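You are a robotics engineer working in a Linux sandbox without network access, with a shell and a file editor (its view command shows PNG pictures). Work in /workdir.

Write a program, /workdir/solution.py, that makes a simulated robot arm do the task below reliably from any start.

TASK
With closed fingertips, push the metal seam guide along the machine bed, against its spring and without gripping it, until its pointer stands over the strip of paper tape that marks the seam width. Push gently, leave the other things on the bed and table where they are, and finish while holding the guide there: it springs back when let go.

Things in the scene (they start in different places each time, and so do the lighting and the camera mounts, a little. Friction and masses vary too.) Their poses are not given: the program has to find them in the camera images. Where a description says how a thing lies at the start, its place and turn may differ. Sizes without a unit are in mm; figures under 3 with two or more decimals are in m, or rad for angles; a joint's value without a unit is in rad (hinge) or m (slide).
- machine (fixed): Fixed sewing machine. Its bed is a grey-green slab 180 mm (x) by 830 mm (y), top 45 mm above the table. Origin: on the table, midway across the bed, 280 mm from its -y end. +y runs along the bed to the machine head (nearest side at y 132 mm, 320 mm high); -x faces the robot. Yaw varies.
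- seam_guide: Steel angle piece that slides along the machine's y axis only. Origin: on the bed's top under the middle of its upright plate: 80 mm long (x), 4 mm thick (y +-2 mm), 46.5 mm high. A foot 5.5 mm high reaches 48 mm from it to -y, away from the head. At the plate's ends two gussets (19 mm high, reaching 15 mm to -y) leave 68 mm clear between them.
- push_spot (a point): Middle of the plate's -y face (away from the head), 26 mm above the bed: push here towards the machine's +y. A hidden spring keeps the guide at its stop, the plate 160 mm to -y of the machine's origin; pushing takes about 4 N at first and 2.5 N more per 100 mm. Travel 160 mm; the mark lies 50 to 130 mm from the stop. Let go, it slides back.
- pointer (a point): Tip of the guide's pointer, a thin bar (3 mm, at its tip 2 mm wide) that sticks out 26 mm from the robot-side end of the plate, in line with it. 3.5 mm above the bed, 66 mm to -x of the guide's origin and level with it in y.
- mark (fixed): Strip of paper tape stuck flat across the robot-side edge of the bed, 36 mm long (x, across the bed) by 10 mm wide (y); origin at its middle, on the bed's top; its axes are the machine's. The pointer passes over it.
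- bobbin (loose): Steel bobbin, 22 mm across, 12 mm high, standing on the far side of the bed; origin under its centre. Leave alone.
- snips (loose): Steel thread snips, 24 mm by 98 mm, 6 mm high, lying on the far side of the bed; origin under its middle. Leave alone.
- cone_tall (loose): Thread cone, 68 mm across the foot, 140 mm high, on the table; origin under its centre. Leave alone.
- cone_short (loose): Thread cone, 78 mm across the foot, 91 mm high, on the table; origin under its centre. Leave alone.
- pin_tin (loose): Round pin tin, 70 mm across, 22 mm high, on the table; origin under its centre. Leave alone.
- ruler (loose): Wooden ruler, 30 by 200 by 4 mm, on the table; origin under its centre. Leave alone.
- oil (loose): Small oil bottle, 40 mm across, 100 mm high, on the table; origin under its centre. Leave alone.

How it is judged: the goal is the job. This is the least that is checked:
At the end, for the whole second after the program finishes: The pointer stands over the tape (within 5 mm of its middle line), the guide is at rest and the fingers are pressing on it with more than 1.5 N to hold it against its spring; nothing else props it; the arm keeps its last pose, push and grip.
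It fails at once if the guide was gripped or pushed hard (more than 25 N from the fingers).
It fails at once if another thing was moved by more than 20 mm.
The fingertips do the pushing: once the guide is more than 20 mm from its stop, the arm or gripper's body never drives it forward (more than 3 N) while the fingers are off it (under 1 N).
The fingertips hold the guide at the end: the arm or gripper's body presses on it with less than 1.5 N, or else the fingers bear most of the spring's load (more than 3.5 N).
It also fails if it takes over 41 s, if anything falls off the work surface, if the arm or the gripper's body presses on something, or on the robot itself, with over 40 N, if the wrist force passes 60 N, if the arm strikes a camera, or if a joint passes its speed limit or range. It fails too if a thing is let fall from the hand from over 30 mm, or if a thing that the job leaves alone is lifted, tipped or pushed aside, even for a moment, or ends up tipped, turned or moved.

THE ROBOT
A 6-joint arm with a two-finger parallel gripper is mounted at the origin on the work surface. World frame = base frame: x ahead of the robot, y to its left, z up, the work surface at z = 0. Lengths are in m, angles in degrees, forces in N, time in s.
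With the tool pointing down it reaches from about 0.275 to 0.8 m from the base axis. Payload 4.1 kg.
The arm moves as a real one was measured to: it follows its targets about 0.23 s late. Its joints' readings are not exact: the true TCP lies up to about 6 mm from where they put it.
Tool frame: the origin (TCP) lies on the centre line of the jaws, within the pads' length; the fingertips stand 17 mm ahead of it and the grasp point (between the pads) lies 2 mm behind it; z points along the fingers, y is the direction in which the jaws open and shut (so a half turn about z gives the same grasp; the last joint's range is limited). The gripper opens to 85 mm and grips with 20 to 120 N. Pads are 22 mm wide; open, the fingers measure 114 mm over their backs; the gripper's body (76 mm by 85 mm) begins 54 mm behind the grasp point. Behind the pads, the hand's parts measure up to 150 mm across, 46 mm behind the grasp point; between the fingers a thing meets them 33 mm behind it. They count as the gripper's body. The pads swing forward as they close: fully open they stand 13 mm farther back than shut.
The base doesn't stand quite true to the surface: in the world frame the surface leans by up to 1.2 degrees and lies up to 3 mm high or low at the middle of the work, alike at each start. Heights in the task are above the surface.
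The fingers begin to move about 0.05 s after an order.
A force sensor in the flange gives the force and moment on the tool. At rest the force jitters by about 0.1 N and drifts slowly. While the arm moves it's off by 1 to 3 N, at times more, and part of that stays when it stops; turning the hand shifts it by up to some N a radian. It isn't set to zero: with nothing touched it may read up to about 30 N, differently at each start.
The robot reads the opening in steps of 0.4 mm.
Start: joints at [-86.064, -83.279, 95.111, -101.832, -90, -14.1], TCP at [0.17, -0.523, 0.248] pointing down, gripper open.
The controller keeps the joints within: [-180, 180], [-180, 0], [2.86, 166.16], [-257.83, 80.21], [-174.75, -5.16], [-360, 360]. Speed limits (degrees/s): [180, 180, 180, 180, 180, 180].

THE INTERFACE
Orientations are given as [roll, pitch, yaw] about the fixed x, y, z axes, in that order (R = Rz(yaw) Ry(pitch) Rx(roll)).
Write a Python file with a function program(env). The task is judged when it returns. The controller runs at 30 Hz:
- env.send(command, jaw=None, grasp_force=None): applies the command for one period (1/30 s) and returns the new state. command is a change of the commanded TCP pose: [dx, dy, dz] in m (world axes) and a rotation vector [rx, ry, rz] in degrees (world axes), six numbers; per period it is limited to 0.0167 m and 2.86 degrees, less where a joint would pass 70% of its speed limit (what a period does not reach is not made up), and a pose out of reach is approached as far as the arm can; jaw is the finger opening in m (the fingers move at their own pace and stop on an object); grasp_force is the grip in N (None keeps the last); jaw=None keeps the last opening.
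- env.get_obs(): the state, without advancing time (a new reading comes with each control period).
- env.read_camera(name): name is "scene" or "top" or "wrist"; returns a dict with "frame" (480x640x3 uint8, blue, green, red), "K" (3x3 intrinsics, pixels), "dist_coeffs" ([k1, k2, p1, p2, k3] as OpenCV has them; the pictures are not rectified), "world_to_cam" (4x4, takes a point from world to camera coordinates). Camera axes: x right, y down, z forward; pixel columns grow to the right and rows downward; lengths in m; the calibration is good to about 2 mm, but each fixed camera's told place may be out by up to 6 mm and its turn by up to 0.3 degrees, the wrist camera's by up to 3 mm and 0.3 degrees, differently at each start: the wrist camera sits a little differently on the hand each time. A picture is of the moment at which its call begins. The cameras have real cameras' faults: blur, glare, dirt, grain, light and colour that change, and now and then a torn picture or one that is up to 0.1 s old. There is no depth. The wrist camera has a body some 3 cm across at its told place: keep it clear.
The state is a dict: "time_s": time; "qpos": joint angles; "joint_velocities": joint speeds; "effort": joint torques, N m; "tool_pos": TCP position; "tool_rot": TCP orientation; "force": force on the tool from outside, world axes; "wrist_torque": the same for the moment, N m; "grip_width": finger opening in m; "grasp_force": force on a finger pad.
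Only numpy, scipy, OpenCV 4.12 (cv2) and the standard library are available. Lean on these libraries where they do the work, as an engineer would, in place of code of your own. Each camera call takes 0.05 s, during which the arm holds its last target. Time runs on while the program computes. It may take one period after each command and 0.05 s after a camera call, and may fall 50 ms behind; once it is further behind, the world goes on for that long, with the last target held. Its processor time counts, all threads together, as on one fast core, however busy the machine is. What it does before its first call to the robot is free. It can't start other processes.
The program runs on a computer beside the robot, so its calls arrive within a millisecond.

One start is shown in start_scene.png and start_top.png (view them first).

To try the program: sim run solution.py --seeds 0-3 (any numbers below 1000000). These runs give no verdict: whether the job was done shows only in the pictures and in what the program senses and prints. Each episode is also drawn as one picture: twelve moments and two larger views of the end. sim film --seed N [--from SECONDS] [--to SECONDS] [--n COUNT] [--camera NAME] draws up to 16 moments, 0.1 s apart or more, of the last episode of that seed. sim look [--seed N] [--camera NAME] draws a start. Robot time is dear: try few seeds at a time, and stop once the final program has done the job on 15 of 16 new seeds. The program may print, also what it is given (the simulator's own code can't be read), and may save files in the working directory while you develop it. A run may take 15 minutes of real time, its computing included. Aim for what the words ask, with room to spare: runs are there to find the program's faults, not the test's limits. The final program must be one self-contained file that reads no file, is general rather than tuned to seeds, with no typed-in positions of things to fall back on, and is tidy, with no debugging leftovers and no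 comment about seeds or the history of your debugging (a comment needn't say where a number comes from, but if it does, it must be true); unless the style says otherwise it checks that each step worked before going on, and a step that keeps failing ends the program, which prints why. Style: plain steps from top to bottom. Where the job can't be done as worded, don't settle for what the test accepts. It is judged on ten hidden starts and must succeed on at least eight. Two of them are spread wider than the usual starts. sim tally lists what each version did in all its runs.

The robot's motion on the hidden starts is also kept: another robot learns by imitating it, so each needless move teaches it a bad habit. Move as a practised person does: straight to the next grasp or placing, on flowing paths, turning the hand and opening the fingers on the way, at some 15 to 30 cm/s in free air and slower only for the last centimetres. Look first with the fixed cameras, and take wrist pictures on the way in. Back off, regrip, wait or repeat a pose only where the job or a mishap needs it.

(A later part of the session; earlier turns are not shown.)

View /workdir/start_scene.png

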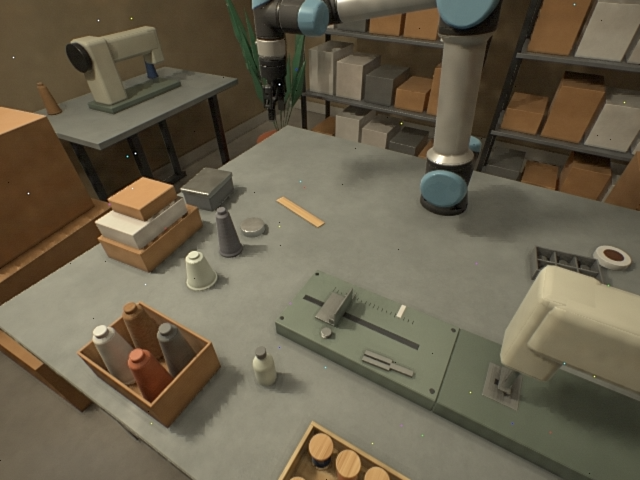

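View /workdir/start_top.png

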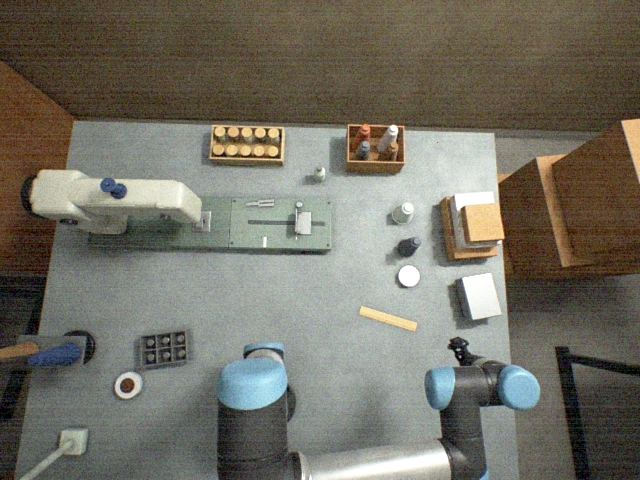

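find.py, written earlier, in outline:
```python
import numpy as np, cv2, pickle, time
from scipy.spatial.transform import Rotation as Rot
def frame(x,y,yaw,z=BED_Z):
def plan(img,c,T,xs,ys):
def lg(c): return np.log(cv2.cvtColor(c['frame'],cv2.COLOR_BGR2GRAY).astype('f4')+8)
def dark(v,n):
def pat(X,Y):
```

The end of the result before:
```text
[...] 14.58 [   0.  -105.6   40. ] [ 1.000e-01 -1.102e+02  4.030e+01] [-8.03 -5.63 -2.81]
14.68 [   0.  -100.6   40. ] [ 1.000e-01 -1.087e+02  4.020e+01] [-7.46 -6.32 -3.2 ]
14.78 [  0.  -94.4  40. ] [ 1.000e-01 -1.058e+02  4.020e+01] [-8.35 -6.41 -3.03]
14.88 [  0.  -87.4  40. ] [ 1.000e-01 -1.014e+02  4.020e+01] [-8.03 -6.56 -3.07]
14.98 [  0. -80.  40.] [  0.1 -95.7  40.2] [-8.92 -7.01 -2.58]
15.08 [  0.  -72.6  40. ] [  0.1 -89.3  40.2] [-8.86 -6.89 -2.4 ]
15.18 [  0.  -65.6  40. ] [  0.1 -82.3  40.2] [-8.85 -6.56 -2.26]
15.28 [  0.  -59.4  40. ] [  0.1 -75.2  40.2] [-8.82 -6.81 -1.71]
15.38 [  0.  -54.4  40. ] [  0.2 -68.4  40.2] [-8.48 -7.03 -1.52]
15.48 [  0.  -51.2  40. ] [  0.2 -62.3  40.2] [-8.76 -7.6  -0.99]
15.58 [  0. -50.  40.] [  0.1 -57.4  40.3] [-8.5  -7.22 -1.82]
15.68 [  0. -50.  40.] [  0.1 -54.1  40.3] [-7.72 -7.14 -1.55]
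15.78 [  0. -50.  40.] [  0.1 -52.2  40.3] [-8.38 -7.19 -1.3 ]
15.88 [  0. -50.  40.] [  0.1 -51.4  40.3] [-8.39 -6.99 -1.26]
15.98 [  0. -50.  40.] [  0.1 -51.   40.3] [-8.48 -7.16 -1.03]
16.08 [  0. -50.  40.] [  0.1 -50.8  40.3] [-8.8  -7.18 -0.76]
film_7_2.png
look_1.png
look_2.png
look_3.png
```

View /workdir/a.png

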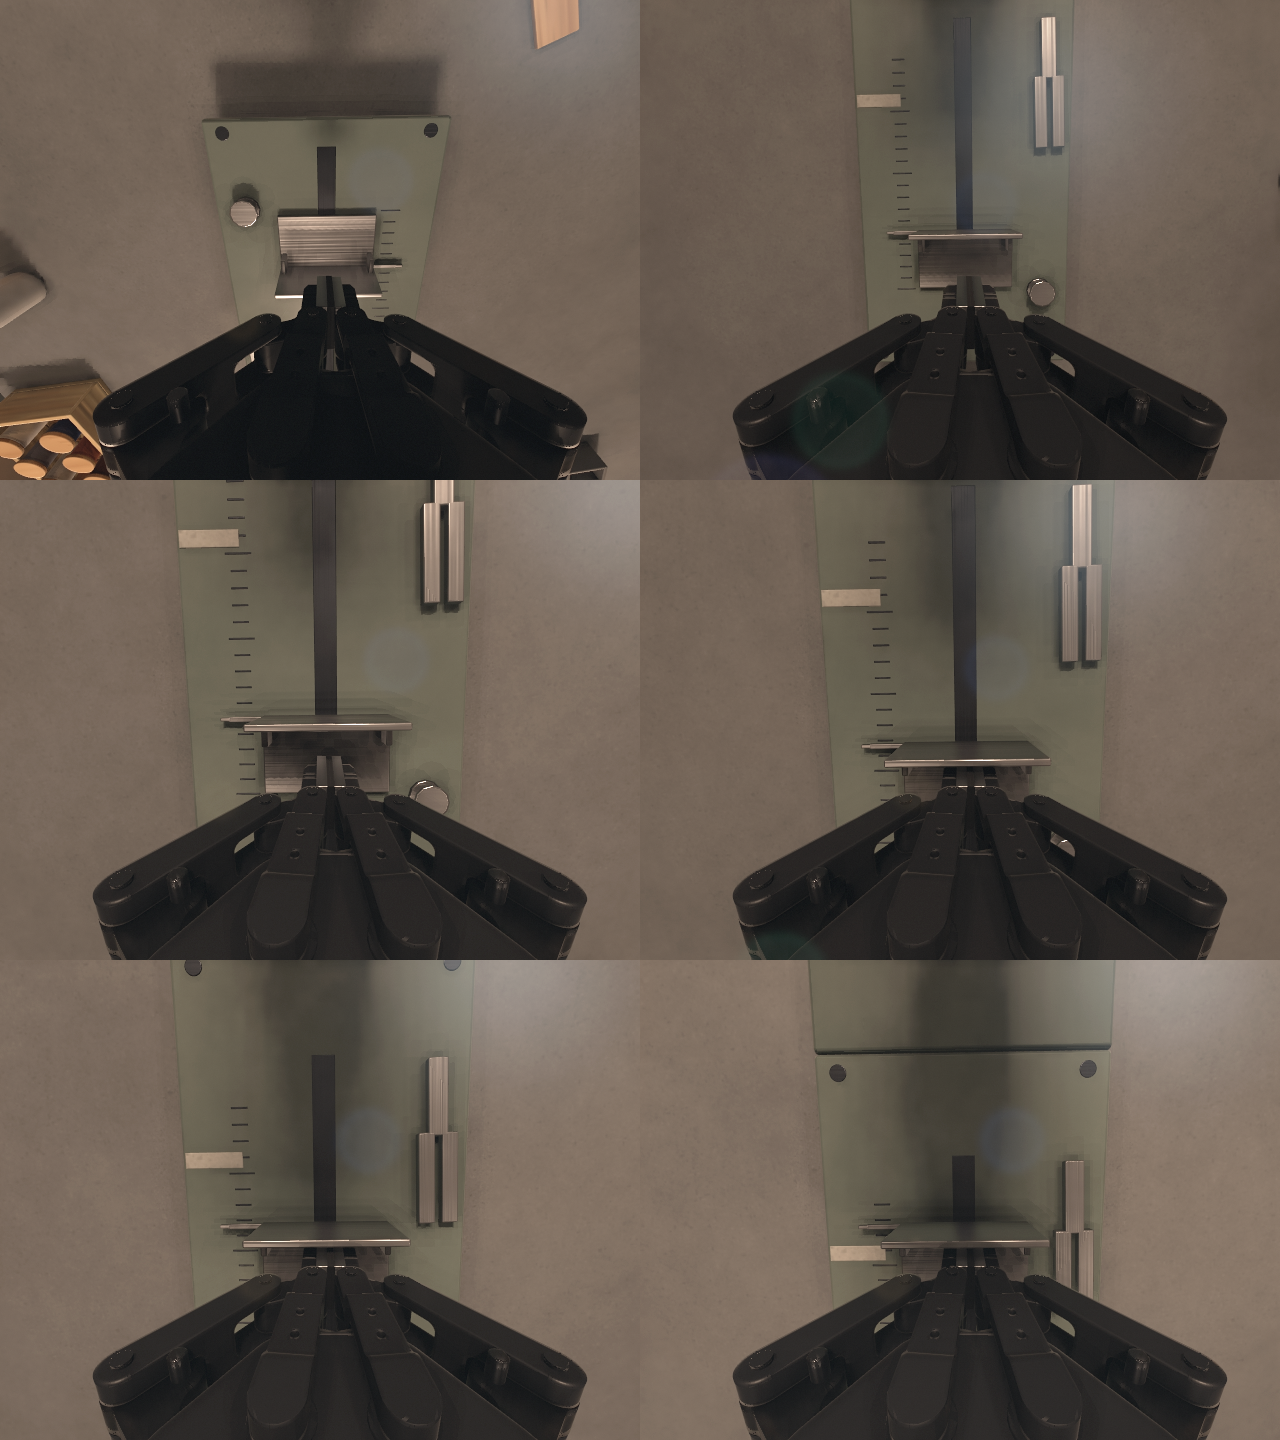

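```bash
cd /workdir; cat > v3.py <<'E'
from find import *
from scipy.signal import find_peaks
cs,T,log,pics,end=pickle.load(open('d/ex.pkl','rb'))
xs=np.arange(-.1,.1,.0005);ys=np.arange(-.3,.1,.0005);V=[]
for k in (0,1,2,4,5):
    c=pics[k][0];V.append(plan(c['frame'],c,T,xs,ys))
    v=plan(lg(c),c,T,xs,ys);D=dark(v,41)
    p=D[(xs>-.056)&(xs<-.052)].mean(0);print(k,'ticks',(ys[find_peaks(p,prominence=.12)[0]]*1e3).round(1))
    n,l,s,ce=cv2.connectedComponentsWithStats((D>.17).astype('u1'))
    for i in range(1,n):
        if s[i,4]>180: print('   y',(ys[0]*1e3+.5*np.array([s[i,0]-.5,s[i,0]+s[i,2]-.5])),'x',(xs[0]*1e3+.5*np.array([s[i,1]-.5,s[i,1]+s[i,3]-.5])),(ce[i]*.5+[-300,-100]).round(1))
cv2.imwrite('a.png',np.vstack([np.hstack(V[:2]),np.hstack(V[2:4]),np.hstack([V[4],V[4]*0])]))
E
python3 v3.py
```

View /workdir/a.png

```text
0 ticks [-280.5 -207.5 -197.5 -187.5 -177.  -167.  -158.5 -146.5 -136.  -125.5
 -116.  -105.   -94.5  -87.   -39.    52. ]
   y [-70.75   3.75] x [-100.25  -63.25] [-33.8 -89.5]
   y [-97.25 -83.75] x [-93.75 -53.25] [-91.6 -74.2]
   y [-283.25 -276.75] x [-90.25 -31.25] [-280.5  -60.3]
   y [-274.25 -263.75] x [-82.75 -71.75] [-269.2  -77.1]
   y [-258.25 -139.25] x [-71.75  43.75] [-190.1   -8.1]
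   y [-88.75 -73.25] x [-62.75 -52.75] [-81.1 -59. ]
   y [-137.25 -122.75] x [-61.75 -43.25] [-129.   -51.4]
   y [-143.75   -6.75] x [-44.25  27.25] [-90.3 -10.9]
   y [-6.25 15.75] x [-40.25 -26.75] [  3.1 -33.9]
   y [-175.25 -172.75] x [-35.75  37.75] [-173.9    3.2]
   y [-171.75 -165.75] x [-30.75  32.75] [-168.9    4.4]
   y [-179.75 -175.75] x [-28.25  37.75] [-178.2    6.7]
   y [-183.75 -181.25] x [-22.75  37.75] [-182.5   10.9]
   y [-190.75 -184.25] x [-21.75  37.25] [-187.2   10.2]
   y [-195.75 -193.75] x [-11.25  37.25] [-194.7   13.1]
   y [-62.25 -37.75] x [-6.25  0.25] [-48.9  -2.3]
   y [-37.75 -17.25] x [-3.75  0.25] [-27.6  -1.8]
   y [-93.25 -16.25] x [26.25 81.25] [-48.6  60.1]
   y [-138.75 -120.75] x [33.75 47.75] [-127.5   42. ]
   y [-97.75 -85.75] x [42.75 75.25] [-92.1  58.2]
   y [-76.25 -48.25] x [50.25 84.75] [-61.9  66.7]
   y [-230.75 -189.75] x [50.75 79.75] [-215.9   63.2]
   y [-283.25 -274.25] x [57.75 88.75] [-277.4   74.6]
   y [-272.25 -261.75] x [70.25 80.75] [-267.    75.5]
1 ticks [-272.5 -265.  -249.5 -243.  -218.5 -208.5 -198.  -188.  -178.  -172.5
 -163.  -158.  -148.  -137.5 -127.5 -117.5 -107.5  -97.   -87.   -77.
  -66.5  -46.5  -36.   -26. ]
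   y [-300.25 -238.75] x [-99.25  -5.75] [-271.9  -52.9]
   y [-174.75  -70.75] x [-66.75  48.75] [-134.8   -3.5]
   y [-280.25 -266.75] x [-46.25 -37.25] [-272.2  -41.6]
   y [-300.25 -185.25] x [-44.75  42.75] [-247.2    6. ]
   y [-185.75 -174.25] x [-34.75 -15.25] [-178.3  -27.3]
   y [-243.75 -234.25] x [10.75 37.25] [-239.   24.]
   y [-184.25 -173.25] x [29.75 36.75] [-178.4   33.8]
   y [-300.25 -242.25] x [35.25 99.75] [-271.5   67.4]
   y [-241.75 -205.75] x [54.75 83.75] [-224.6   66.1]
   y [-102.75  -39.25] x [55.75 84.25] [-75.5  69.1]
   y [-39.75   4.75] x [59.75 64.75] [-19.5  62. ]
2 ticks [-260.5 -246.5 -218.5 -208.  -198.  -188.  -178.  -170.5 -163.5 -158.
 -147.5 -137.5 -127.  -117.  -106.5  -96.5  -86.5  -76.   -66.   -45.5
  -35.5]
   y [-300.25 -272.75] x [-95.25 -75.75] [-287.4  -85.8]
   y [-300.25   45.75] x [-73.75  54.25] [-188.1  -10.1]
   y [-26.25  99.75] x [-60.25 -45.75] [ 36.1 -52.9]
   y [-290.25 -267.75] x [-58.25 -39.25] [-279.1  -48.8]
   y [-275.75 -247.75] x [-31.75   0.25] [-264.5  -15.3]
   y [-280.25 -206.25] x [20.75 85.75] [-239.9   54.8]
   y [-264.75 -248.25] x [28.75 43.25] [-256.9   34.9]
   y [-186.75 -174.25] x [30.25 56.25] [-179.5   39.4]
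   y [-275.75 -265.25] x [32.75 56.25] [-271.7   45.4]
   y [-102.25   99.75] x [53.75 85.75] [-24.5  63.9]
   y [-240.25 -226.75] x [65.75 77.25] [-232.2   70.5]
   y [-36.75  99.75] x [70.25 81.25] [28.9 75. ]
   y [-75.75 -36.75] x [83.25 87.25] [-52.6  85.3]
   y [-298.75 -278.25] x [88.25 99.75] [-289.    95.8]
4 ticks [-205.  -176.  -168.5 -162.  -138.  -128.  -118.5 -106.   -98.   -87.5
  -77.5  -67.   -46.5  -36.5  -26. ]
   y [-232.25 -188.25] x [-100.25  -75.25] [-209.5  -88.9]
   y [50.25 99.75] x [-85.25 -73.75] [ 74.7 -79. ]
   y [-256.75 -111.75] x [-73.75  55.75] [-157.1   -8.3]
   y [-111.25    5.75] x [-67.75  54.25] [-63.1  -4.3]
   y [-215.25 -182.75] x [-59.75 -38.75] [-198.   -49.9]
   y [-300.25 -243.25] x [-57.75 -53.25] [-275.5  -55.4]
   y [-251.25 -235.75] x [-53.75 -44.75] [-244.5  -49.1]
   y [-191.75 -163.75] x [-31.75   5.25] [-179.5  -14.1]
   y [-256.25 -241.25] x [-25.75 -14.25] [-248.1  -19.3]
   y [-300.25 -253.25] x [-16.25 -11.75] [-277.   -14.7]
   y [-300.25 -252.75] x [-10.75  -7.25] [-277.4   -9.7]
   y [-216.75 -192.25] x [-9.25 -4.75] [-204.2   -7.1]
   y [-194.25 -130.25] x [21.25 85.25] [-159.8   53.6]
   y [-181.25 -164.25] x [28.75 44.25] [-173.1   35.3]
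   y [-191.75 -184.25] x [32.75 55.75] [-189.1   46. ]
   y [-300.25 -251.25] x [33.75 39.75] [-276.9   37.5]
   y [-300.25 -252.75] x [39.25 43.75] [-276.   42.]
   y [-103.75    4.25] x [53.75 86.25] [-61.6  65.4]
   y [-40.75   1.25] x [75.75 83.25] [-24.3  78.5]
   y [-214.25 -194.25] x [87.75 99.75] [-204.9   95.7]
5 ticks [-197.5 -146.5 -116.5 -109.  -102.5  -78.5  -68.5  -56.5  -53.5  -46.5
  -38.   -27.5   67.5]
   y [-172.25 -127.75] x [-100.25  -74.25] [-149.1  -89.3]
   y [65.25 72.75] x [-93.75  89.25] [68.8  0.1]
   y [49.25 60.25] x [-85.25 -74.25] [ 54.7 -79.6]
   y [-196.75  -43.25] x [-73.25  84.75] [-96.6   4.8]
   y [-42.25 -36.25] x [-70.75 -48.25] [-38.8 -56.9]
   y [-155.75 -123.75] x [-60.25 -39.25] [-138.9  -50.4]
   y [-300.25 -183.25] x [-59.25 -53.25] [-246.6  -56.1]
   y [-192.75 -176.25] x [-53.75 -44.25] [-184.5  -49.2]
   y [-40.75   4.25] x [-50.25  41.75] [-24.7  -2.3]
   y [-131.75 -104.25] x [-31.25   1.75] [-119.8  -14.3]
   y [-197.25 -181.25] x [-25.75 -14.25] [-188.5  -19.3]
   y [-300.25 -190.75] x [-16.25 -12.25] [-243.1  -15.2]
   y [-169.25 -138.75] x [-11.75  -5.25] [-154.3   -8.3]
   y [-300.25 -194.25] x [-10.25  -7.25] [-248.    -9.5]
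   y [-120.75 -104.25] x [29.25 43.75] [-113.    35.1]
   y [-300.25 -178.75] x [30.25 40.25] [-244.6   37.6]
   y [-78.25   1.25] x [54.25 66.75] [-37.9  60.8]
   y [-86.25 -45.75] x [69.25 76.75] [-65.1  73.3]
   y [51.75 62.75] x [70.25 81.25] [57.3 75.9]
   y [-154.75 -134.75] x [87.75 99.75] [-145.2   95.7]
```

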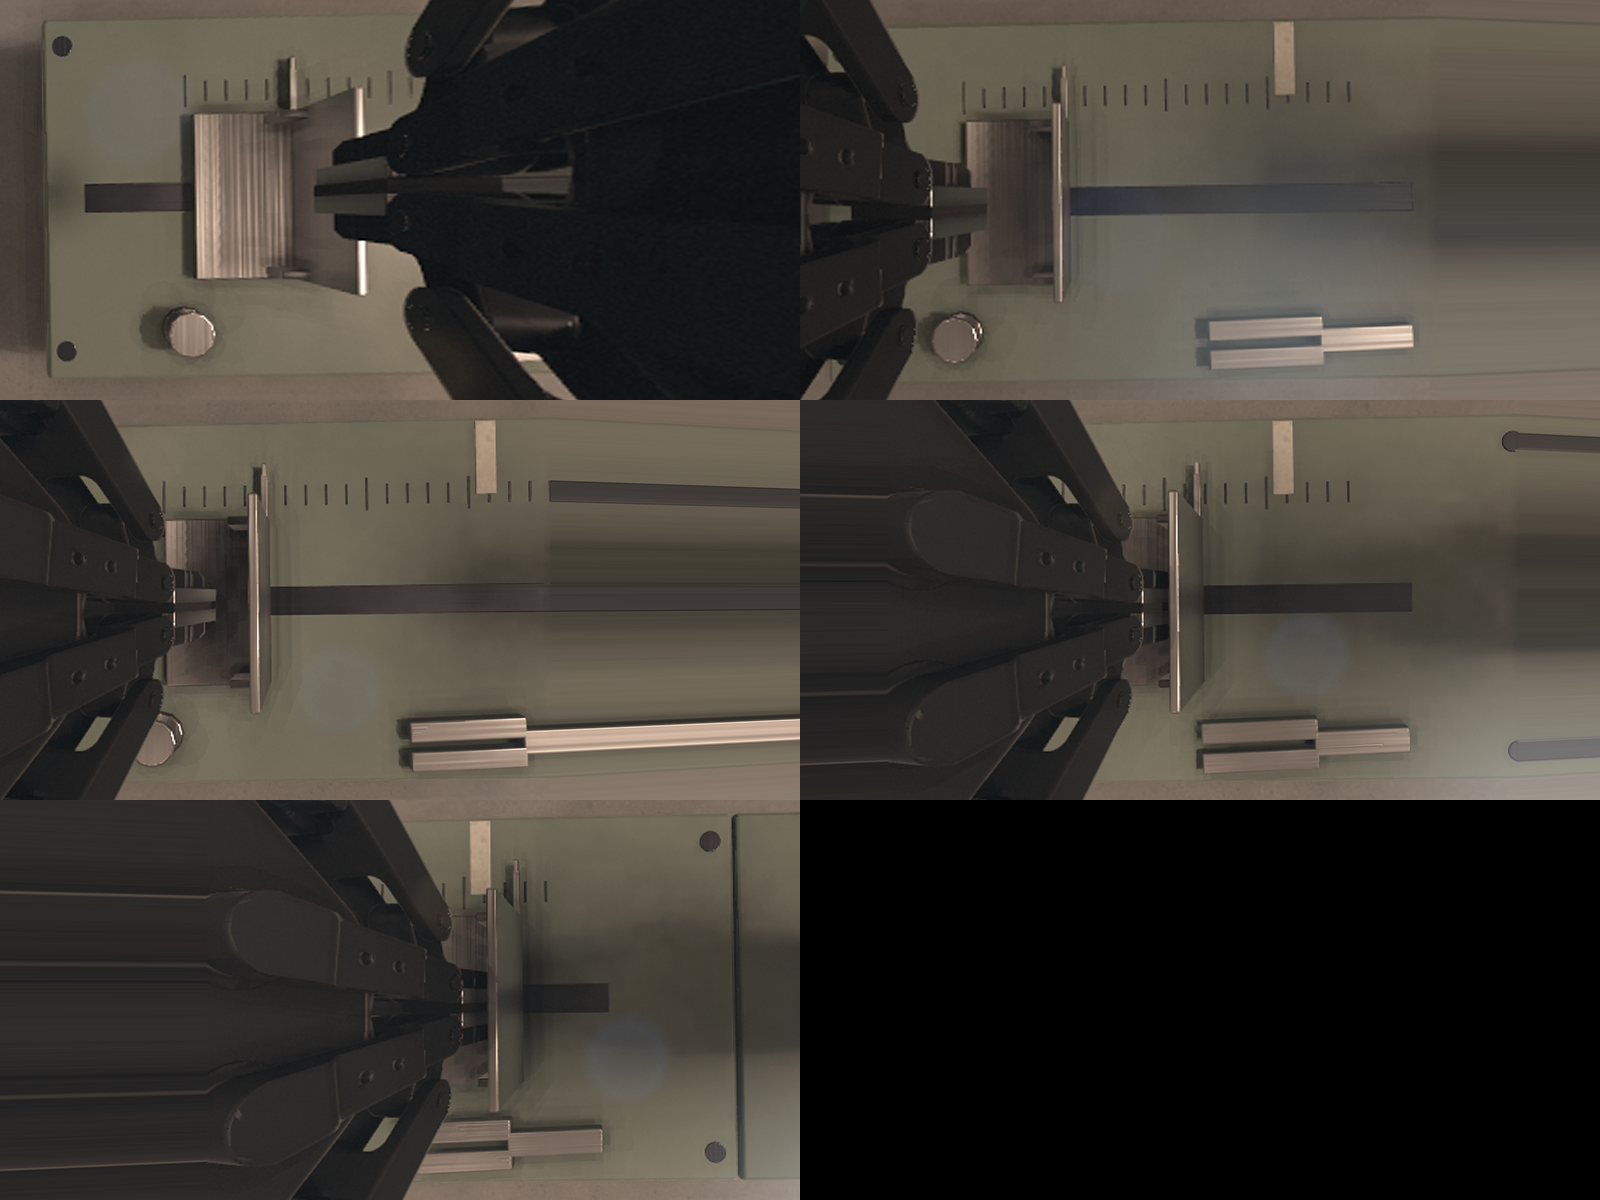

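```bash
cd /workdir; cat > solution.py <<'E'
"""Push the seam guide along the machine bed until its pointer stands over the tape.

The fixed cameras give the machine's pose and the tape's distance from the guide's stop.
The closed fingertips come down behind the guide's plate, feel it, and push it that far.
The wrist camera then checks the pointer against the tape.
Lengths are in m, angles in rad. The bed frame is the machine's frame, raised to the bed's top.
"""
import cv2
import numpy as np
from scipy.spatial.transform import Rotation

cv2.setNumThreads(1)
DT = 1 / 30

# The machine, in the bed frame.
BED_HEIGHT = 0.045
STOP_Y = -0.160
PLATE_HALF = 0.002
PUSH_HEIGHT = 0.026
TAPE_TRAVEL = (0.040, 0.140)
SLOT_HALF, SLOT_Y = 0.007, (-0.260, 0.012)
SCREW_RADIUS, SCREW_X, SCREW_Y = 0.0055, 0.077, (-0.270, 0.062)
JOINT_Y = 0.075
PATTERN_Y = -0.100

# The hand leans back so that the very tips touch the plate.
LEAN = np.radians(10)
TIP_AHEAD, PAD_HALF = 0.017, 0.011
LANDING_GAP = 0.020

# Motion and force.
AIR_SPEED, TURN_SPEED = 0.28, np.radians(76)
TOUCH_SPEED, PUSH_SPEED, PUSH_ACCEL = 0.03, 0.09, 0.20
TOUCH_FORCE, MAX_FORCE = 2.2, 18.0
TOLERANCE = 0.002


class Failure(Exception):
    """A step did not work; the message says why."""


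# ---------------------------------------------------------------- pictures

def bed_frame(x, y, yaw):
    frame = np.eye(4)
    frame[:3, :3] = Rotation.from_euler("z", yaw).as_matrix()
    frame[:3, 3] = x, y, BED_HEIGHT
    return frame


def plan_view(shot, frame, xs, ys, height=0.0):
    """Log brightness on a level plane of the frame; rows follow xs, columns follow ys."""
    y, x = np.meshgrid(ys, xs)
    to_cam = np.asarray(shot["world_to_cam"]) @ frame
    to_pixel = np.asarray(shot["K"]) @ to_cam[:3]
    uvw = np.stack([x, y, np.full_like(x, height), np.ones_like(x)], -1) @ to_pixel.T
    grey = cv2.cvtColor(shot["frame"], cv2.COLOR_BGR2GRAY).astype(np.float32)
    pixels = (uvw[..., :2] / uvw[..., 2:]).astype(np.float32)
    return cv2.remap(np.log(grey + 8), pixels, None, cv2.INTER_CUBIC,
                     borderMode=cv2.BORDER_REPLICATE)


def dark_marks(view, size):
    """How much darker than their surroundings the marks narrower than size pixels are."""
    kernel = cv2.getStructuringElement(cv2.MORPH_RECT, (size, size))
    smooth = cv2.GaussianBlur(view, (0, 0), 0.8)
    return np.minimum(cv2.morphologyEx(smooth, cv2.MORPH_BLACKHAT, kernel), 0.4)


def bed_pattern(x, y):
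    """The bed's dark marks: the slot (but for where the guide rests), the joint and the screws."""
    covered = (y > STOP_Y - 0.050) & (y < STOP_Y + 0.005)
    marks = (abs(x) < SLOT_HALF) & (y > SLOT_Y[0]) & (y < SLOT_Y[1]) & ~covered
    marks |= (abs(y - JOINT_Y) < 0.001) & (abs(x) < 0.090)
    for screw_y in SCREW_Y:
        marks |= np.hypot(abs(x) - SCREW_X, y - screw_y) < SCREW_RADIUS
    return marks.astype(np.float32)


def search_template(yaw):
    """The bed's pattern at one yaw on the search grid, with zero local mean."""
    gy, gx = np.meshgrid(np.arange(-205, 206) * 0.001, np.arange(-187, 188) * 0.001)
    c, s = np.cos(yaw), np.sin(yaw)
    marks = bed_pattern(gx * c + gy * s, gy * c - gx * s + PATTERN_Y)
    marks = cv2.resize(marks, None, fx=1 / 3, fy=1 / 3, interpolation=cv2.INTER_AREA)
    marks = cv2.GaussianBlur(marks, (0, 0), 1)
    marks -= cv2.GaussianBlur(marks, (0, 0), 4)
    return marks / np.linalg.norm(marks)


SEARCH_X, SEARCH_Y = np.arange(0.15, 0.95, 0.003), np.arange(-0.65, 0.55, 0.003)
TEMPLATES = {yaw: search_template(yaw) for yaw in np.radians(np.arange(-40, 41, 2))}
FIT_X, FIT_Y = np.arange(-105, 106) * 0.001, np.arange(-295, 101) * 0.001


def search_bed(shots):
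    """Rough bed frame: where the pattern best matches the pictures taken together."""
    marks = sum(dark_marks(plan_view(shot, bed_frame(0, 0, 0), SEARCH_X, SEARCH_Y), 9)
                for shot in shots)
    matches = []
    for yaw, template in TEMPLATES.items():
        _, score, _, (col, row) = cv2.minMaxLoc(cv2.matchTemplate(marks, template, cv2.TM_CCORR))
        rows, cols = template.shape
        matches.append((score, SEARCH_X[row + rows // 2], SEARCH_Y[col + cols // 2], yaw))
    _, x, y, yaw = max(matches)
    return bed_frame(x + PATTERN_Y * np.sin(yaw), y - PATTERN_Y * np.cos(yaw), yaw)


def fit_bed(shot, rough):
    """Map from the bed frame to the world as this one camera sees it, from the screws."""
    marks = dark_marks(plan_view(shot, rough, FIT_X, FIT_Y), 17)
    spots = cv2.GaussianBlur(marks, (0, 0), 3)
    y, x = np.meshgrid(FIT_Y, FIT_X)
    return marks, spots


E
cat > t1.py <<'E'
from solution import *
import pickle
V=[]
for i in range(6):
    d=pickle.load(open(f'd/g_{i}.pkl','rb'));sh=[d['top'][0],d['scene'][0]]
    T=search_bed(sh);r=[]
    for s in sh:
        v=plan_view(s,T,FIT_X,FIT_Y);r+=[(v-np.median(v))*200+128,dark_marks(v,21)*600]
    V.append(np.hstack(r))
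cv2.imwrite('a.png',np.vstack(V))
E
python3 t1.py
```

View /workdir/a.png

```text
[ WARN:0@0.689] global loadsave.cpp:1063 imwrite_ Unsupported depth image for selected encoder is fallbacked to CV_8U.
```

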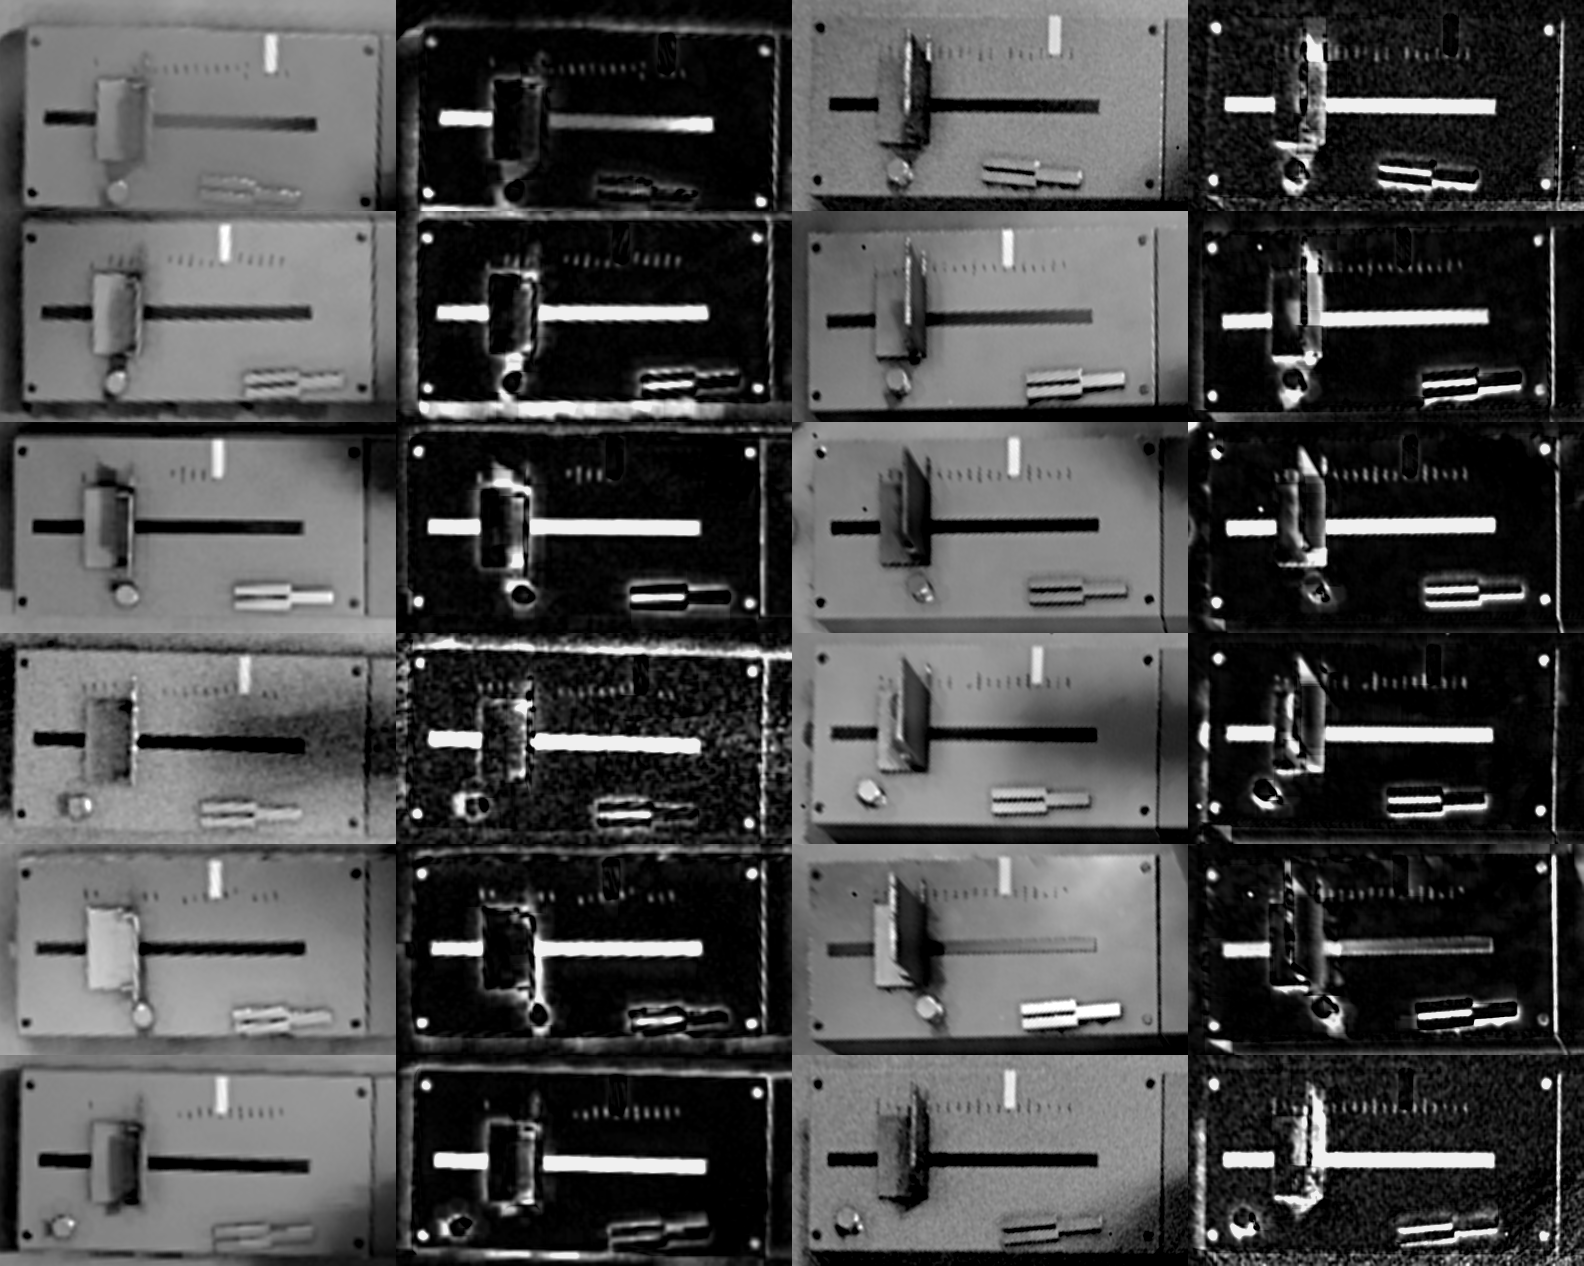

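```bash
cd /workdir; python3 - <<'E'
s=open('solution.py').read()
s=s[:s.index('def fit_bed')]
s=s.replace('FIT_X, FIT_Y = np.arange(-105, 106) * 0.001, np.arange(-295, 101) * 0.001\n',
'LANDMARKS = np.array([(side * SCREW_X, y) for side in (-1, 1) for y in SCREW_Y]\n                     + [(0, y) for y in SLOT_Y])\n')
s=s.replace("TAPE_TRAVEL = (0.040, 0.140)\n","TAPE_WIDTH, TAPE_TRAVEL = 0.010, (0.035, 0.150)\n")
s+='''def fit_bed(shot, rough):
    """Bed frame as one camera sees it (with a slight scale), from the screws and slot ends."""
    step, half, reach = 0.0005, 22, 36
    patch, window = np.arange(-half, half + 1) * step, np.arange(-half - reach, half + reach + 1) * step
    seen = []
    for x, y in LANDMARKS:
        gy, gx = np.meshgrid(y + patch, x + patch)
        template = cv2.GaussianBlur(bed_pattern(gx, gy), (0, 0), 3)
        view = plan_view(shot, rough, x + window, y + window)
        match = (cv2.matchTemplate(-view, template, cv2.TM_CCOEFF_NORMED).clip(0) ** 2
                 * cv2.matchTemplate(-view, template, cv2.TM_CCOEFF))
        col, row = cv2.minMaxLoc(match)[3]
        seen.append((x + (row - reach) * step, y + (col - reach) * step))
    fit, inliers = cv2.estimateAffinePartial2D(LANDMARKS, np.array(seen), ransacReprojThreshold=0.003)
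    if fit is None or inliers.sum() < 4 or abs(np.hypot(*fit[0, :2]) - 1) > 0.03:
        return None
    correction = np.eye(4)
    correction[:2, [0, 1, 3]] = fit
    return rough @ correction


def find_tape(shot, frame, y_from, y_to):
    """The y of the tape's middle line: a band brighter than the bed on both sides. Or None."""
    step = 0.00025
    width = round(TAPE_WIDTH / step)
    ys = np.arange(y_from - TAPE_WIDTH, y_to + TAPE_WIDTH, step)
    profile = np.median(plan_view(shot, frame, np.arange(-0.085, -0.069, 0.001), ys), axis=0)
    edge = cv2.GaussianBlur(np.gradient(profile)[None], (0, 0), 5)[0] * 12
    rise, fall = edge[:-width].clip(0), (-edge[width:]).clip(0)
    contrast = np.sqrt(rise * fall)
    best = contrast.argmax()
    return ys[best] + TAPE_WIDTH / 2 if contrast[best] > 0.06 else None


def locate(env):
    """The bed frame and the tape's distance from the guide's stop, from the fixed cameras."""
    for attempt in range(4):
        shots = [env.read_camera(name) for name in ("top", "scene")]
        rough = search_bed(shots)
        found = []
        for shot in shots:
            frame = fit_bed(shot, rough)
            if frame is None:
                continue
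            tape = find_tape(shot, frame, *(STOP_Y + np.array(TAPE_TRAVEL)))
            if tape is not None:
                found.append((*frame[:2, 3], np.arctan2(frame[1, 0], frame[0, 0]), tape - STOP_Y))
        agreed = len(found) == 2 and abs(found[0][3] - found[1][3]) < 0.003
        if agreed or (len(found) == 1 and attempt > 0):
            x, y, yaw, travel = np.mean(found, axis=0)
            return bed_frame(x, y, yaw), travel
    raise Failure("the fixed cameras do not show the machine bed and its tape clearly")


'''
open('solution.py','w').write(s)
E
cat > t1.py <<'E'
from solution import *
import pickle,time
for i in range(6):
  d=pickle.load(open(f'd/g_{i}.pkl','rb'))
  for k in (0,1):
    sh=[d['top'][k],d['scene'][k]];t=time.time()
    T=search_bed(sh);r=[]
    for s in sh:
        F=fit_bed(s,T)
        r+=[*(F@[0,-.16,0,1])[:2]*1e3,np.degrees(np.arctan2(F[1,0],F[0,0])),np.hypot(*F[0,:2])*100,(find_tape(s,F,-.125,-.01)+.16)*1e3]
    print(i,' '.join('%7.1f'%v for v in r),round(time.time()-t,2))
E
python3 t1.py
```

```text
0   545.4   -60.3   -11.1    99.5   125.5   529.3   -65.6   -10.6    99.8   125.5 0.07
0   545.4   -60.3   -11.1    99.5   125.5   529.5   -65.6   -10.5    99.8   125.5 0.07
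1   576.3  -170.0    10.1    98.8    85.0   583.9  -177.0    11.1    97.8    86.3 0.06
1   576.2  -170.1    10.1    98.8    85.0   583.9  -177.0    11.1    97.8    86.3 0.06
2   556.8  -214.8     1.7    99.1    85.8   556.5  -210.2     2.7    98.5    87.0 0.06
2   556.8  -214.9     1.7    99.2    85.8   556.5  -210.1     2.7    98.5    87.0 0.07
3   495.3  -147.9    -9.5    99.3   110.0   488.2  -143.5    -8.5    97.6   110.8 0.07
3   495.4  -147.8    -9.5    99.3   110.0   488.2  -143.5    -8.5    97.6   110.8 0.06
4   567.4  -196.1   -10.0    98.8    81.0   567.5  -197.2    -9.0    98.8    81.0 0.06
4   567.5  -196.2   -10.0    98.8    81.0   567.5  -197.1    -9.0    98.8    81.0 0.07
5   535.2   -19.6    -5.2    99.2    82.0   532.0   -22.9    -4.1    99.5    83.0 0.06
5   535.4   -19.5    -5.3    99.0    82.0   532.0   -22.7    -4.2    99.5    82.8 0.06
```

```bash
cd /workdir; python3 - <<'E'
s=open('solution.py').read()
s=s.replace("from scipy.spatial","from scipy.interpolate import BSpline\nfrom scipy.spatial")
s=s.replace("""    fit, inliers = cv2.estimateAffinePartial2D(LANDMARKS, np.array(seen), ransacReprojThreshold=0.003)
    if fit is None or inliers.sum() < 4 or abs(np.hypot(*fit[0, :2]) - 1) > 0.03:
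""","""    fit, inliers = cv2.estimateAffine2D(LANDMARKS, np.array(seen), ransacReprojThreshold=0.0025)
    if fit is None or inliers.sum() < 4 or abs(fit[:, :2] - np.eye(2)).max() > 0.07:
""").replace("(with a slight scale)","(slightly stretched)").replace("np.arctan2(frame[1, 0], frame[0, 0])","np.arctan2(-frame[0, 1], frame[1, 1])")
a=s.index('def find_tape');b=s.index('def locate')
s=s[:a]+'''def find_band(profile, places, width):
    """Middle of the clearest bright band of this width in a profile, or None."""
    step = places[1] - places[0]
    count = round(width / step)
    edge = gaussian_filter1d(profile, 0.00125 / step, order=1) * 0.003 / step
    contrast = np.sqrt(edge[:-count].clip(0) * (-edge[count:]).clip(0))
    best = contrast.argmax()
    return places[best] + width / 2 if contrast[best] > 0.06 else None


def find_tape(shot, frame, y_from, y_to):
    """The y of the tape's middle line, or None."""
    ys = np.arange(y_from - TAPE_WIDTH, y_to + TAPE_WIDTH, 0.00025)
    view = plan_view(shot, frame, np.arange(-0.085, -0.069, 0.001), ys)
    return find_band(np.median(view, axis=0), ys, TAPE_WIDTH)


def find_slot(shot, frame, y_from, y_to):
    """The x of the slot's middle line, or None."""
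    xs = np.arange(-0.035, 0.035, 0.00025)
    view = plan_view(shot, frame, xs, np.arange(y_from, y_to, 0.001))
    return find_band(-np.median(view, axis=1), xs, 2 * SLOT_HALF)


def bed_shift(shot, frame, travel):
    """How far from the frame the wrist camera sees the bed, by its slot and tape."""
    x = find_slot(shot, frame, STOP_Y + 0.030, STOP_Y + 0.100)
    if x is None:
        return np.zeros(3)
    tape = STOP_Y + travel
    y = find_tape(shot, shifted(frame, [x, 0, 0]), tape - 0.020, tape + 0.020)
    return np.array([x, 0.0 if y is None else y - tape, 0.0])


'''+s[b:]
s=s.replace("from scipy.spatial","from scipy.ndimage import gaussian_filter1d\nfrom scipy.spatial")
s=s.replace('''def plan_view''','''def shifted(frame, offset):
    """The frame moved by an offset given in its own axes."""
    moved = frame.copy()
    moved[:3, 3] += frame[:3, :3] @ offset
    return moved


def plan_view''')
a=s.index('# The hand leans');b=s.index('class Failure')
s=s[:a]+'''# The hand leans back so that the very tips touch the plate, and its camera faces the tape.
LEAN = np.radians(10)
TIP_AHEAD, PAD_HALF = 0.017, 0.011
TOUCH_Y = STOP_Y - PLATE_HALF - PAD_HALF * np.cos(LEAN) - TIP_AHEAD * np.sin(LEAN)
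TOUCH_Z = PUSH_HEIGHT - PAD_HALF * np.sin(LEAN) + TIP_AHEAD * np.cos(LEAN)
DESCENT_GAP, LANDING_GAP, LOOK_HEIGHT = 0.035, 0.013, 0.115

# Motion and force.
AIR_SPEED, AIR_ACCEL, AIR_BRAKE, TURN_SPEED = 0.28, 0.7, 0.3, np.radians(78)
TOUCH_SPEED, PUSH_SPEED, PUSH_ACCEL = 0.03, 0.09, 0.2
TOUCH_FORCE, MAX_FORCE = 2.2, 19.0
TOLERANCE = 0.002


'''+s[b:]
s+='''# ---------------------------------------------------------------- motion

class Arm:
    """Keeps the commanded pose and the latest readings. The fingers stay shut."""

    def __init__(self, env):
        self.env = env
        self.state = env.get_obs()
        self.target = np.array(self.state["tool_pos"])
        self.rotation = Rotation.from_euler("xyz", self.state["tool_rot"], degrees=True)
        self.forces = [np.array(self.state["force"])]

    @property
    def position(self):
        return np.array(self.state["tool_pos"])

    def step(self, target, rotation=None):
        """Command one period's move towards a pose, within the controller's limits."""
        move, turn = target - self.target, np.zeros(3)
        if rotation is not None:
            turn = (rotation * self.rotation.inv()).as_rotvec(degrees=True)
        move, turn = limited(move, 0.016), limited(turn, 2.8)
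        self.state = self.env.send(np.r_[move, turn], jaw=0.0, grasp_force=20.0)
        self.target = self.target + move
        self.rotation = Rotation.from_rotvec(turn, degrees=True) * self.rotation
        self.forces.append(np.array(self.state["force"]))

    def force_since(self, reference):
        return np.mean(self.forces[-2:], axis=0) - reference

    def recent_force(self):
        """The force reading of a moment ago."""
        return np.median(self.forces[-10:-3] or self.forces, axis=0)


def limited(vector, length):
    return vector * min(1.0, length / max(np.linalg.norm(vector), 1e-12))


def plan_approach(arm, frame):
    """Times, bed-frame points and hand yaws of one curve: across high up, down, then forwards."""
    start = frame[:3, :3].T @ (arm.target - frame[:3, 3])
    corners = [start, (0, TOUCH_Y - DESCENT_GAP, start[2]),
               (0, TOUCH_Y - DESCENT_GAP, TOUCH_Z), (0, TOUCH_Y - LANDING_GAP, TOUCH_Z)]
    points = BSpline([0, 0, 0, 0.5, 1, 1, 1], np.array(corners), 2)(np.linspace(0, 1, 1000))
    lengths = np.linalg.norm(np.diff(points, axis=0), axis=1)
    done = np.cumsum(lengths) - lengths / 2
    ramps = np.minimum(np.sqrt(2 * AIR_ACCEL * done),
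                       np.sqrt(TOUCH_SPEED ** 2 + 2 * AIR_BRAKE * (lengths.sum() - done)))

    start_yaw = arm.rotation.as_euler("xyz")[2]
    turn = np.arctan2(frame[1, 1], frame[0, 1]) - start_yaw
    turn_ramp = 0.3
    turn_time = abs(turn) / TURN_SPEED + turn_ramp
    for speed in np.arange(AIR_SPEED, 0.1, -0.005):
        times = np.r_[0, np.cumsum(lengths / np.minimum(ramps, speed))]
        if times[-1] > turn_time + 0.6:
            break
    rate = np.clip(np.minimum(times, turn_time - times) / turn_ramp, 0, 1)
    share = cumulative_trapezoid(rate, times, initial=0)
    share /= share[-1]
    return times, np.c_[points, start_yaw + turn * share, LEAN * share]


def approach(arm, frame, travel):
    """Bring the fingertips down behind the plate. Returns the frame as the wrist camera sees it."""
    times, poses = plan_approach(arm, frame)
    pose_at = make_interp_spline(times, poses, k=1)
    began = arm.env.get_obs()["time_s"]
    shift, applied, elapsed = None, np.zeros(3), 0.0
    while elapsed < times[-1]:
        if shift is None and arm.position[2] - frame[2, 3] < LOOK_HEIGHT:
            shift = bed_shift(arm.env.read_camera("wrist"), frame, travel)
        if shift is not None:
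            applied += limited(0.25 * (shift - applied), 0.002)
        elapsed = arm.env.get_obs()["time_s"] - began + DT
        *point, yaw, lean = pose_at(min(elapsed, times[-1]))
        arm.step(shifted(frame, point + applied)[:3, 3], Rotation.from_euler("xyz", [np.pi, -lean, yaw]))
        if np.linalg.norm(arm.force_since(arm.recent_force())) > 10:
            arm.step(arm.position + [0, 0, 0.010])
            raise Failure("the hand met something on its way to the guide")
    return shifted(frame, applied)


def touch(arm, along):
    """Creep forwards until the plate is felt. Returns where that was, and the free force reading."""
    places = [arm.position @ along]
    while places[-1] - places[0] < DESCENT_GAP + 0.015:
        arm.step(arm.target + along * TOUCH_SPEED * DT)
        places.append(arm.position @ along)
        free = arm.recent_force()
        if all((free - force) @ along > TOUCH_FORCE for force in arm.forces[-2:]):
            return places[-2], free
    raise Failure("the fingertips did not meet the guide's plate")


def push(arm, along, goal, free, speed=0.0):
    """Move the fingertips along the bed to the goal and let the arm come to rest."""
    while abs(left := goal - arm.target @ along) > 1e-5:
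        speed = min(speed + PUSH_ACCEL * DT, PUSH_SPEED, np.sqrt(2 * PUSH_ACCEL * abs(left)))
        arm.step(arm.target + limited(along * left, speed * DT))
        if np.linalg.norm(arm.force_since(free)) > MAX_FORCE:
            arm.step(arm.position - along * 0.003)
            raise Failure("the guide resists more than its spring should")
    for _ in range(30):
        before = arm.position
        arm.step(arm.target)
        if np.linalg.norm(arm.position - before) < 0.002 * DT and abs(goal - arm.position @ along) < 0.0015:
            return


def program(env):
    try:
        frame, travel = locate(env)
        along = frame[:3, 1]
        arm = Arm(env)
        frame = approach(arm, frame, travel)
        contact, free = touch(arm, along)
        push(arm, along, contact + travel, free, TOUCH_SPEED)
        print(travel, contact - frame[:3, 3] @ along - TOUCH_Y)
    except Failure as failure:
        print("Stopped:", failure)
'''
s=s.replace("from scipy.interpolate import BSpline","from scipy.integrate import cumulative_trapezoid\nfrom scipy.interpolate import BSpline, make_interp_spline")
open('solution.py','w').write(s)
E
cat > wrap.txt <<'E'

import pickle, os, hashlib
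_prog=program
_rec={'obs':[],'shots':[],'calls':[]}
def _spy(name):
    f=globals()[name]
    def g(*a,**k):
        r=f(*a,**k);_rec['calls'].append((name,r,len(_rec['obs'])));return r
    globals()[name]=g
for _n in ('locate','approach','touch','bed_shift','push','pointer_gap'):
    if _n in globals(): _spy(_n)
class _Env:
    def __init__(s,e): s.e=e
    def get_obs(s): return s.e.get_obs()
    def send(s,c,**k):
        o=s.e.send(c,**k);_rec['obs'].append((o,c));return o
    def read_camera(s,n):
        o=s.e.get_obs();c=s.e.read_camera(n);_rec['shots'].append((n,c,o));return c
def program(env):
    e=_Env(env);_prog(e)
    for _ in range(30): e.send(np.zeros(6))
    e.read_camera('wrist');e.read_camera('wrist')
    tag='%.4f'%_rec['calls'][0][1][1] if _rec['calls'] else 'none'
    tag+='_'+hashlib.md5(_rec['shots'][0][1]['frame'].tobytes()).hexdigest()[:3]
    print('tag',tag);pickle.dump(_rec,open('r/%s.pkl'%tag,'wb'))
E
mkdir -p r; sed -i 's/np.arctan2(F\[1,0\],F\[0,0\])/np.arctan2(-F[0,1],F[1,1])/' t1.py; python3 t1.py
python3 - <<'E'
from solution import *
class A: target=np.array([.17,-.523,.248]);rotation=Rotation.from_euler('xyz',[180,0,-72],degrees=True)
for yaw in(-.3,0,.3):
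    t,p=plan_approach(A,bed_frame(.55,0,yaw));print(t[-1])
print(np.c_[t,p][::60].round(3)); print(Rotation.from_euler("xyz",[np.pi,-LEAN,np.pi/2]).as_matrix().round(2))
E
```

```text
0   545.6   -60.3   -11.2    97.9   124.5   529.4   -65.6   -10.5    99.2   124.8 0.07
0   545.6   -60.3   -11.2    97.9   124.5   529.5   -65.6   -10.5    99.4   125.0 0.06
1   576.0  -170.3    10.0    97.4    85.0   584.0  -177.1    11.2    96.9    85.3 0.06
1   575.8  -170.3     9.9    97.3    85.0   584.0  -177.1    11.2    96.9    85.3 0.06
2   556.8  -214.9     1.8    97.9    85.5   556.6  -210.3     2.7    97.0    86.5 0.06
2   556.8  -215.0     1.8    97.9    85.5   556.7  -210.7     2.7    97.0    86.5 0.06
3   495.3  -147.9    -9.5    98.3   110.0   488.3  -143.6    -8.4    96.9   109.8 0.06
3   495.4  -147.9    -9.5    98.4   110.3   488.3  -143.6    -8.4    96.9   109.8 0.06
4   567.4  -196.3   -10.0    97.3    81.0   567.5  -197.2    -9.0    98.5    81.0 0.06
4   567.4  -196.3   -10.0    97.3    81.3   567.5  -197.2    -9.0    98.5    80.8 0.06
5   535.4   -19.7    -5.4    97.6    82.3   532.1   -23.0    -4.1    98.3    82.3 0.06
5   535.4   -19.6    -5.4    97.6    82.3   532.0   -22.8    -4.1    98.3    82.3 0.06
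2.777272783170925
3.015438750239482
3.2428277555544116
[[ 0.000e+00 -5.180e-01 -3.870e-01  2.030e-01 -1.257e+00  0.000e+00]
 [ 6.690e-01 -4.010e-01 -3.470e-01  2.020e-01 -5.490e-01  3.900e-02]
 [ 1.128e+00 -2.990e-01 -3.130e-01  1.980e-01  7.500e-02  7.400e-02]
 [ 1.520e+00 -2.120e-01 -2.830e-01  1.920e-01  6.080e-01  1.040e-01]
 [ 1.846e+00 -1.400e-01 -2.580e-01  1.840e-01  1.052e+00  1.290e-01]
 [ 2.107e+00 -8.300e-02 -2.390e-01  1.740e-01  1.407e+00  1.490e-01]
 [ 2.304e+00 -4.000e-02 -2.250e-01  1.610e-01  1.676e+00  1.640e-01]
 [ 2.444e+00 -1.300e-02 -2.150e-01  1.460e-01  1.817e+00  1.720e-01]
 [ 2.538e+00 -1.000e-03 -2.110e-01  1.280e-01  1.863e+00  1.740e-01]
 [ 2.621e+00  0.000e+00 -2.110e-01  1.090e-01  1.871e+00  1.750e-01]
 [ 2.703e+00  0.000e+00 -2.100e-01  9.300e-02  1.871e+00  1.750e-01]
 [ 2.783e+00  0.000e+00 -2.090e-01  7.800e-02  1.871e+00  1.750e-01]
 [ 2.862e+00  0.000e+00 -2.060e-01  6.600e-02  1.871e+00  1.750e-01]
 [ 2.937e+00  0.000e+00 -2.040e-01  5.600e-02  1.871e+00  1.750e-01]
 [ 3.010e+00  0.000e+00 -2.010e-01  4.900e-02  1.871e+00  1.750e-01]
 [ 3.082e+00  0.000e+00 -1.970e-01  4.400e-02  1.871e+00  1.750e-01]
 [ 3.163e+00  0.000e+00 -1.920e-01  4.100e-02  1.871e+00  1.750e-01]]
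[[ 0.    1.    0.  ]
 [ 0.98 -0.    0.17]
 [ 0.17  0.   -0.98]]
```

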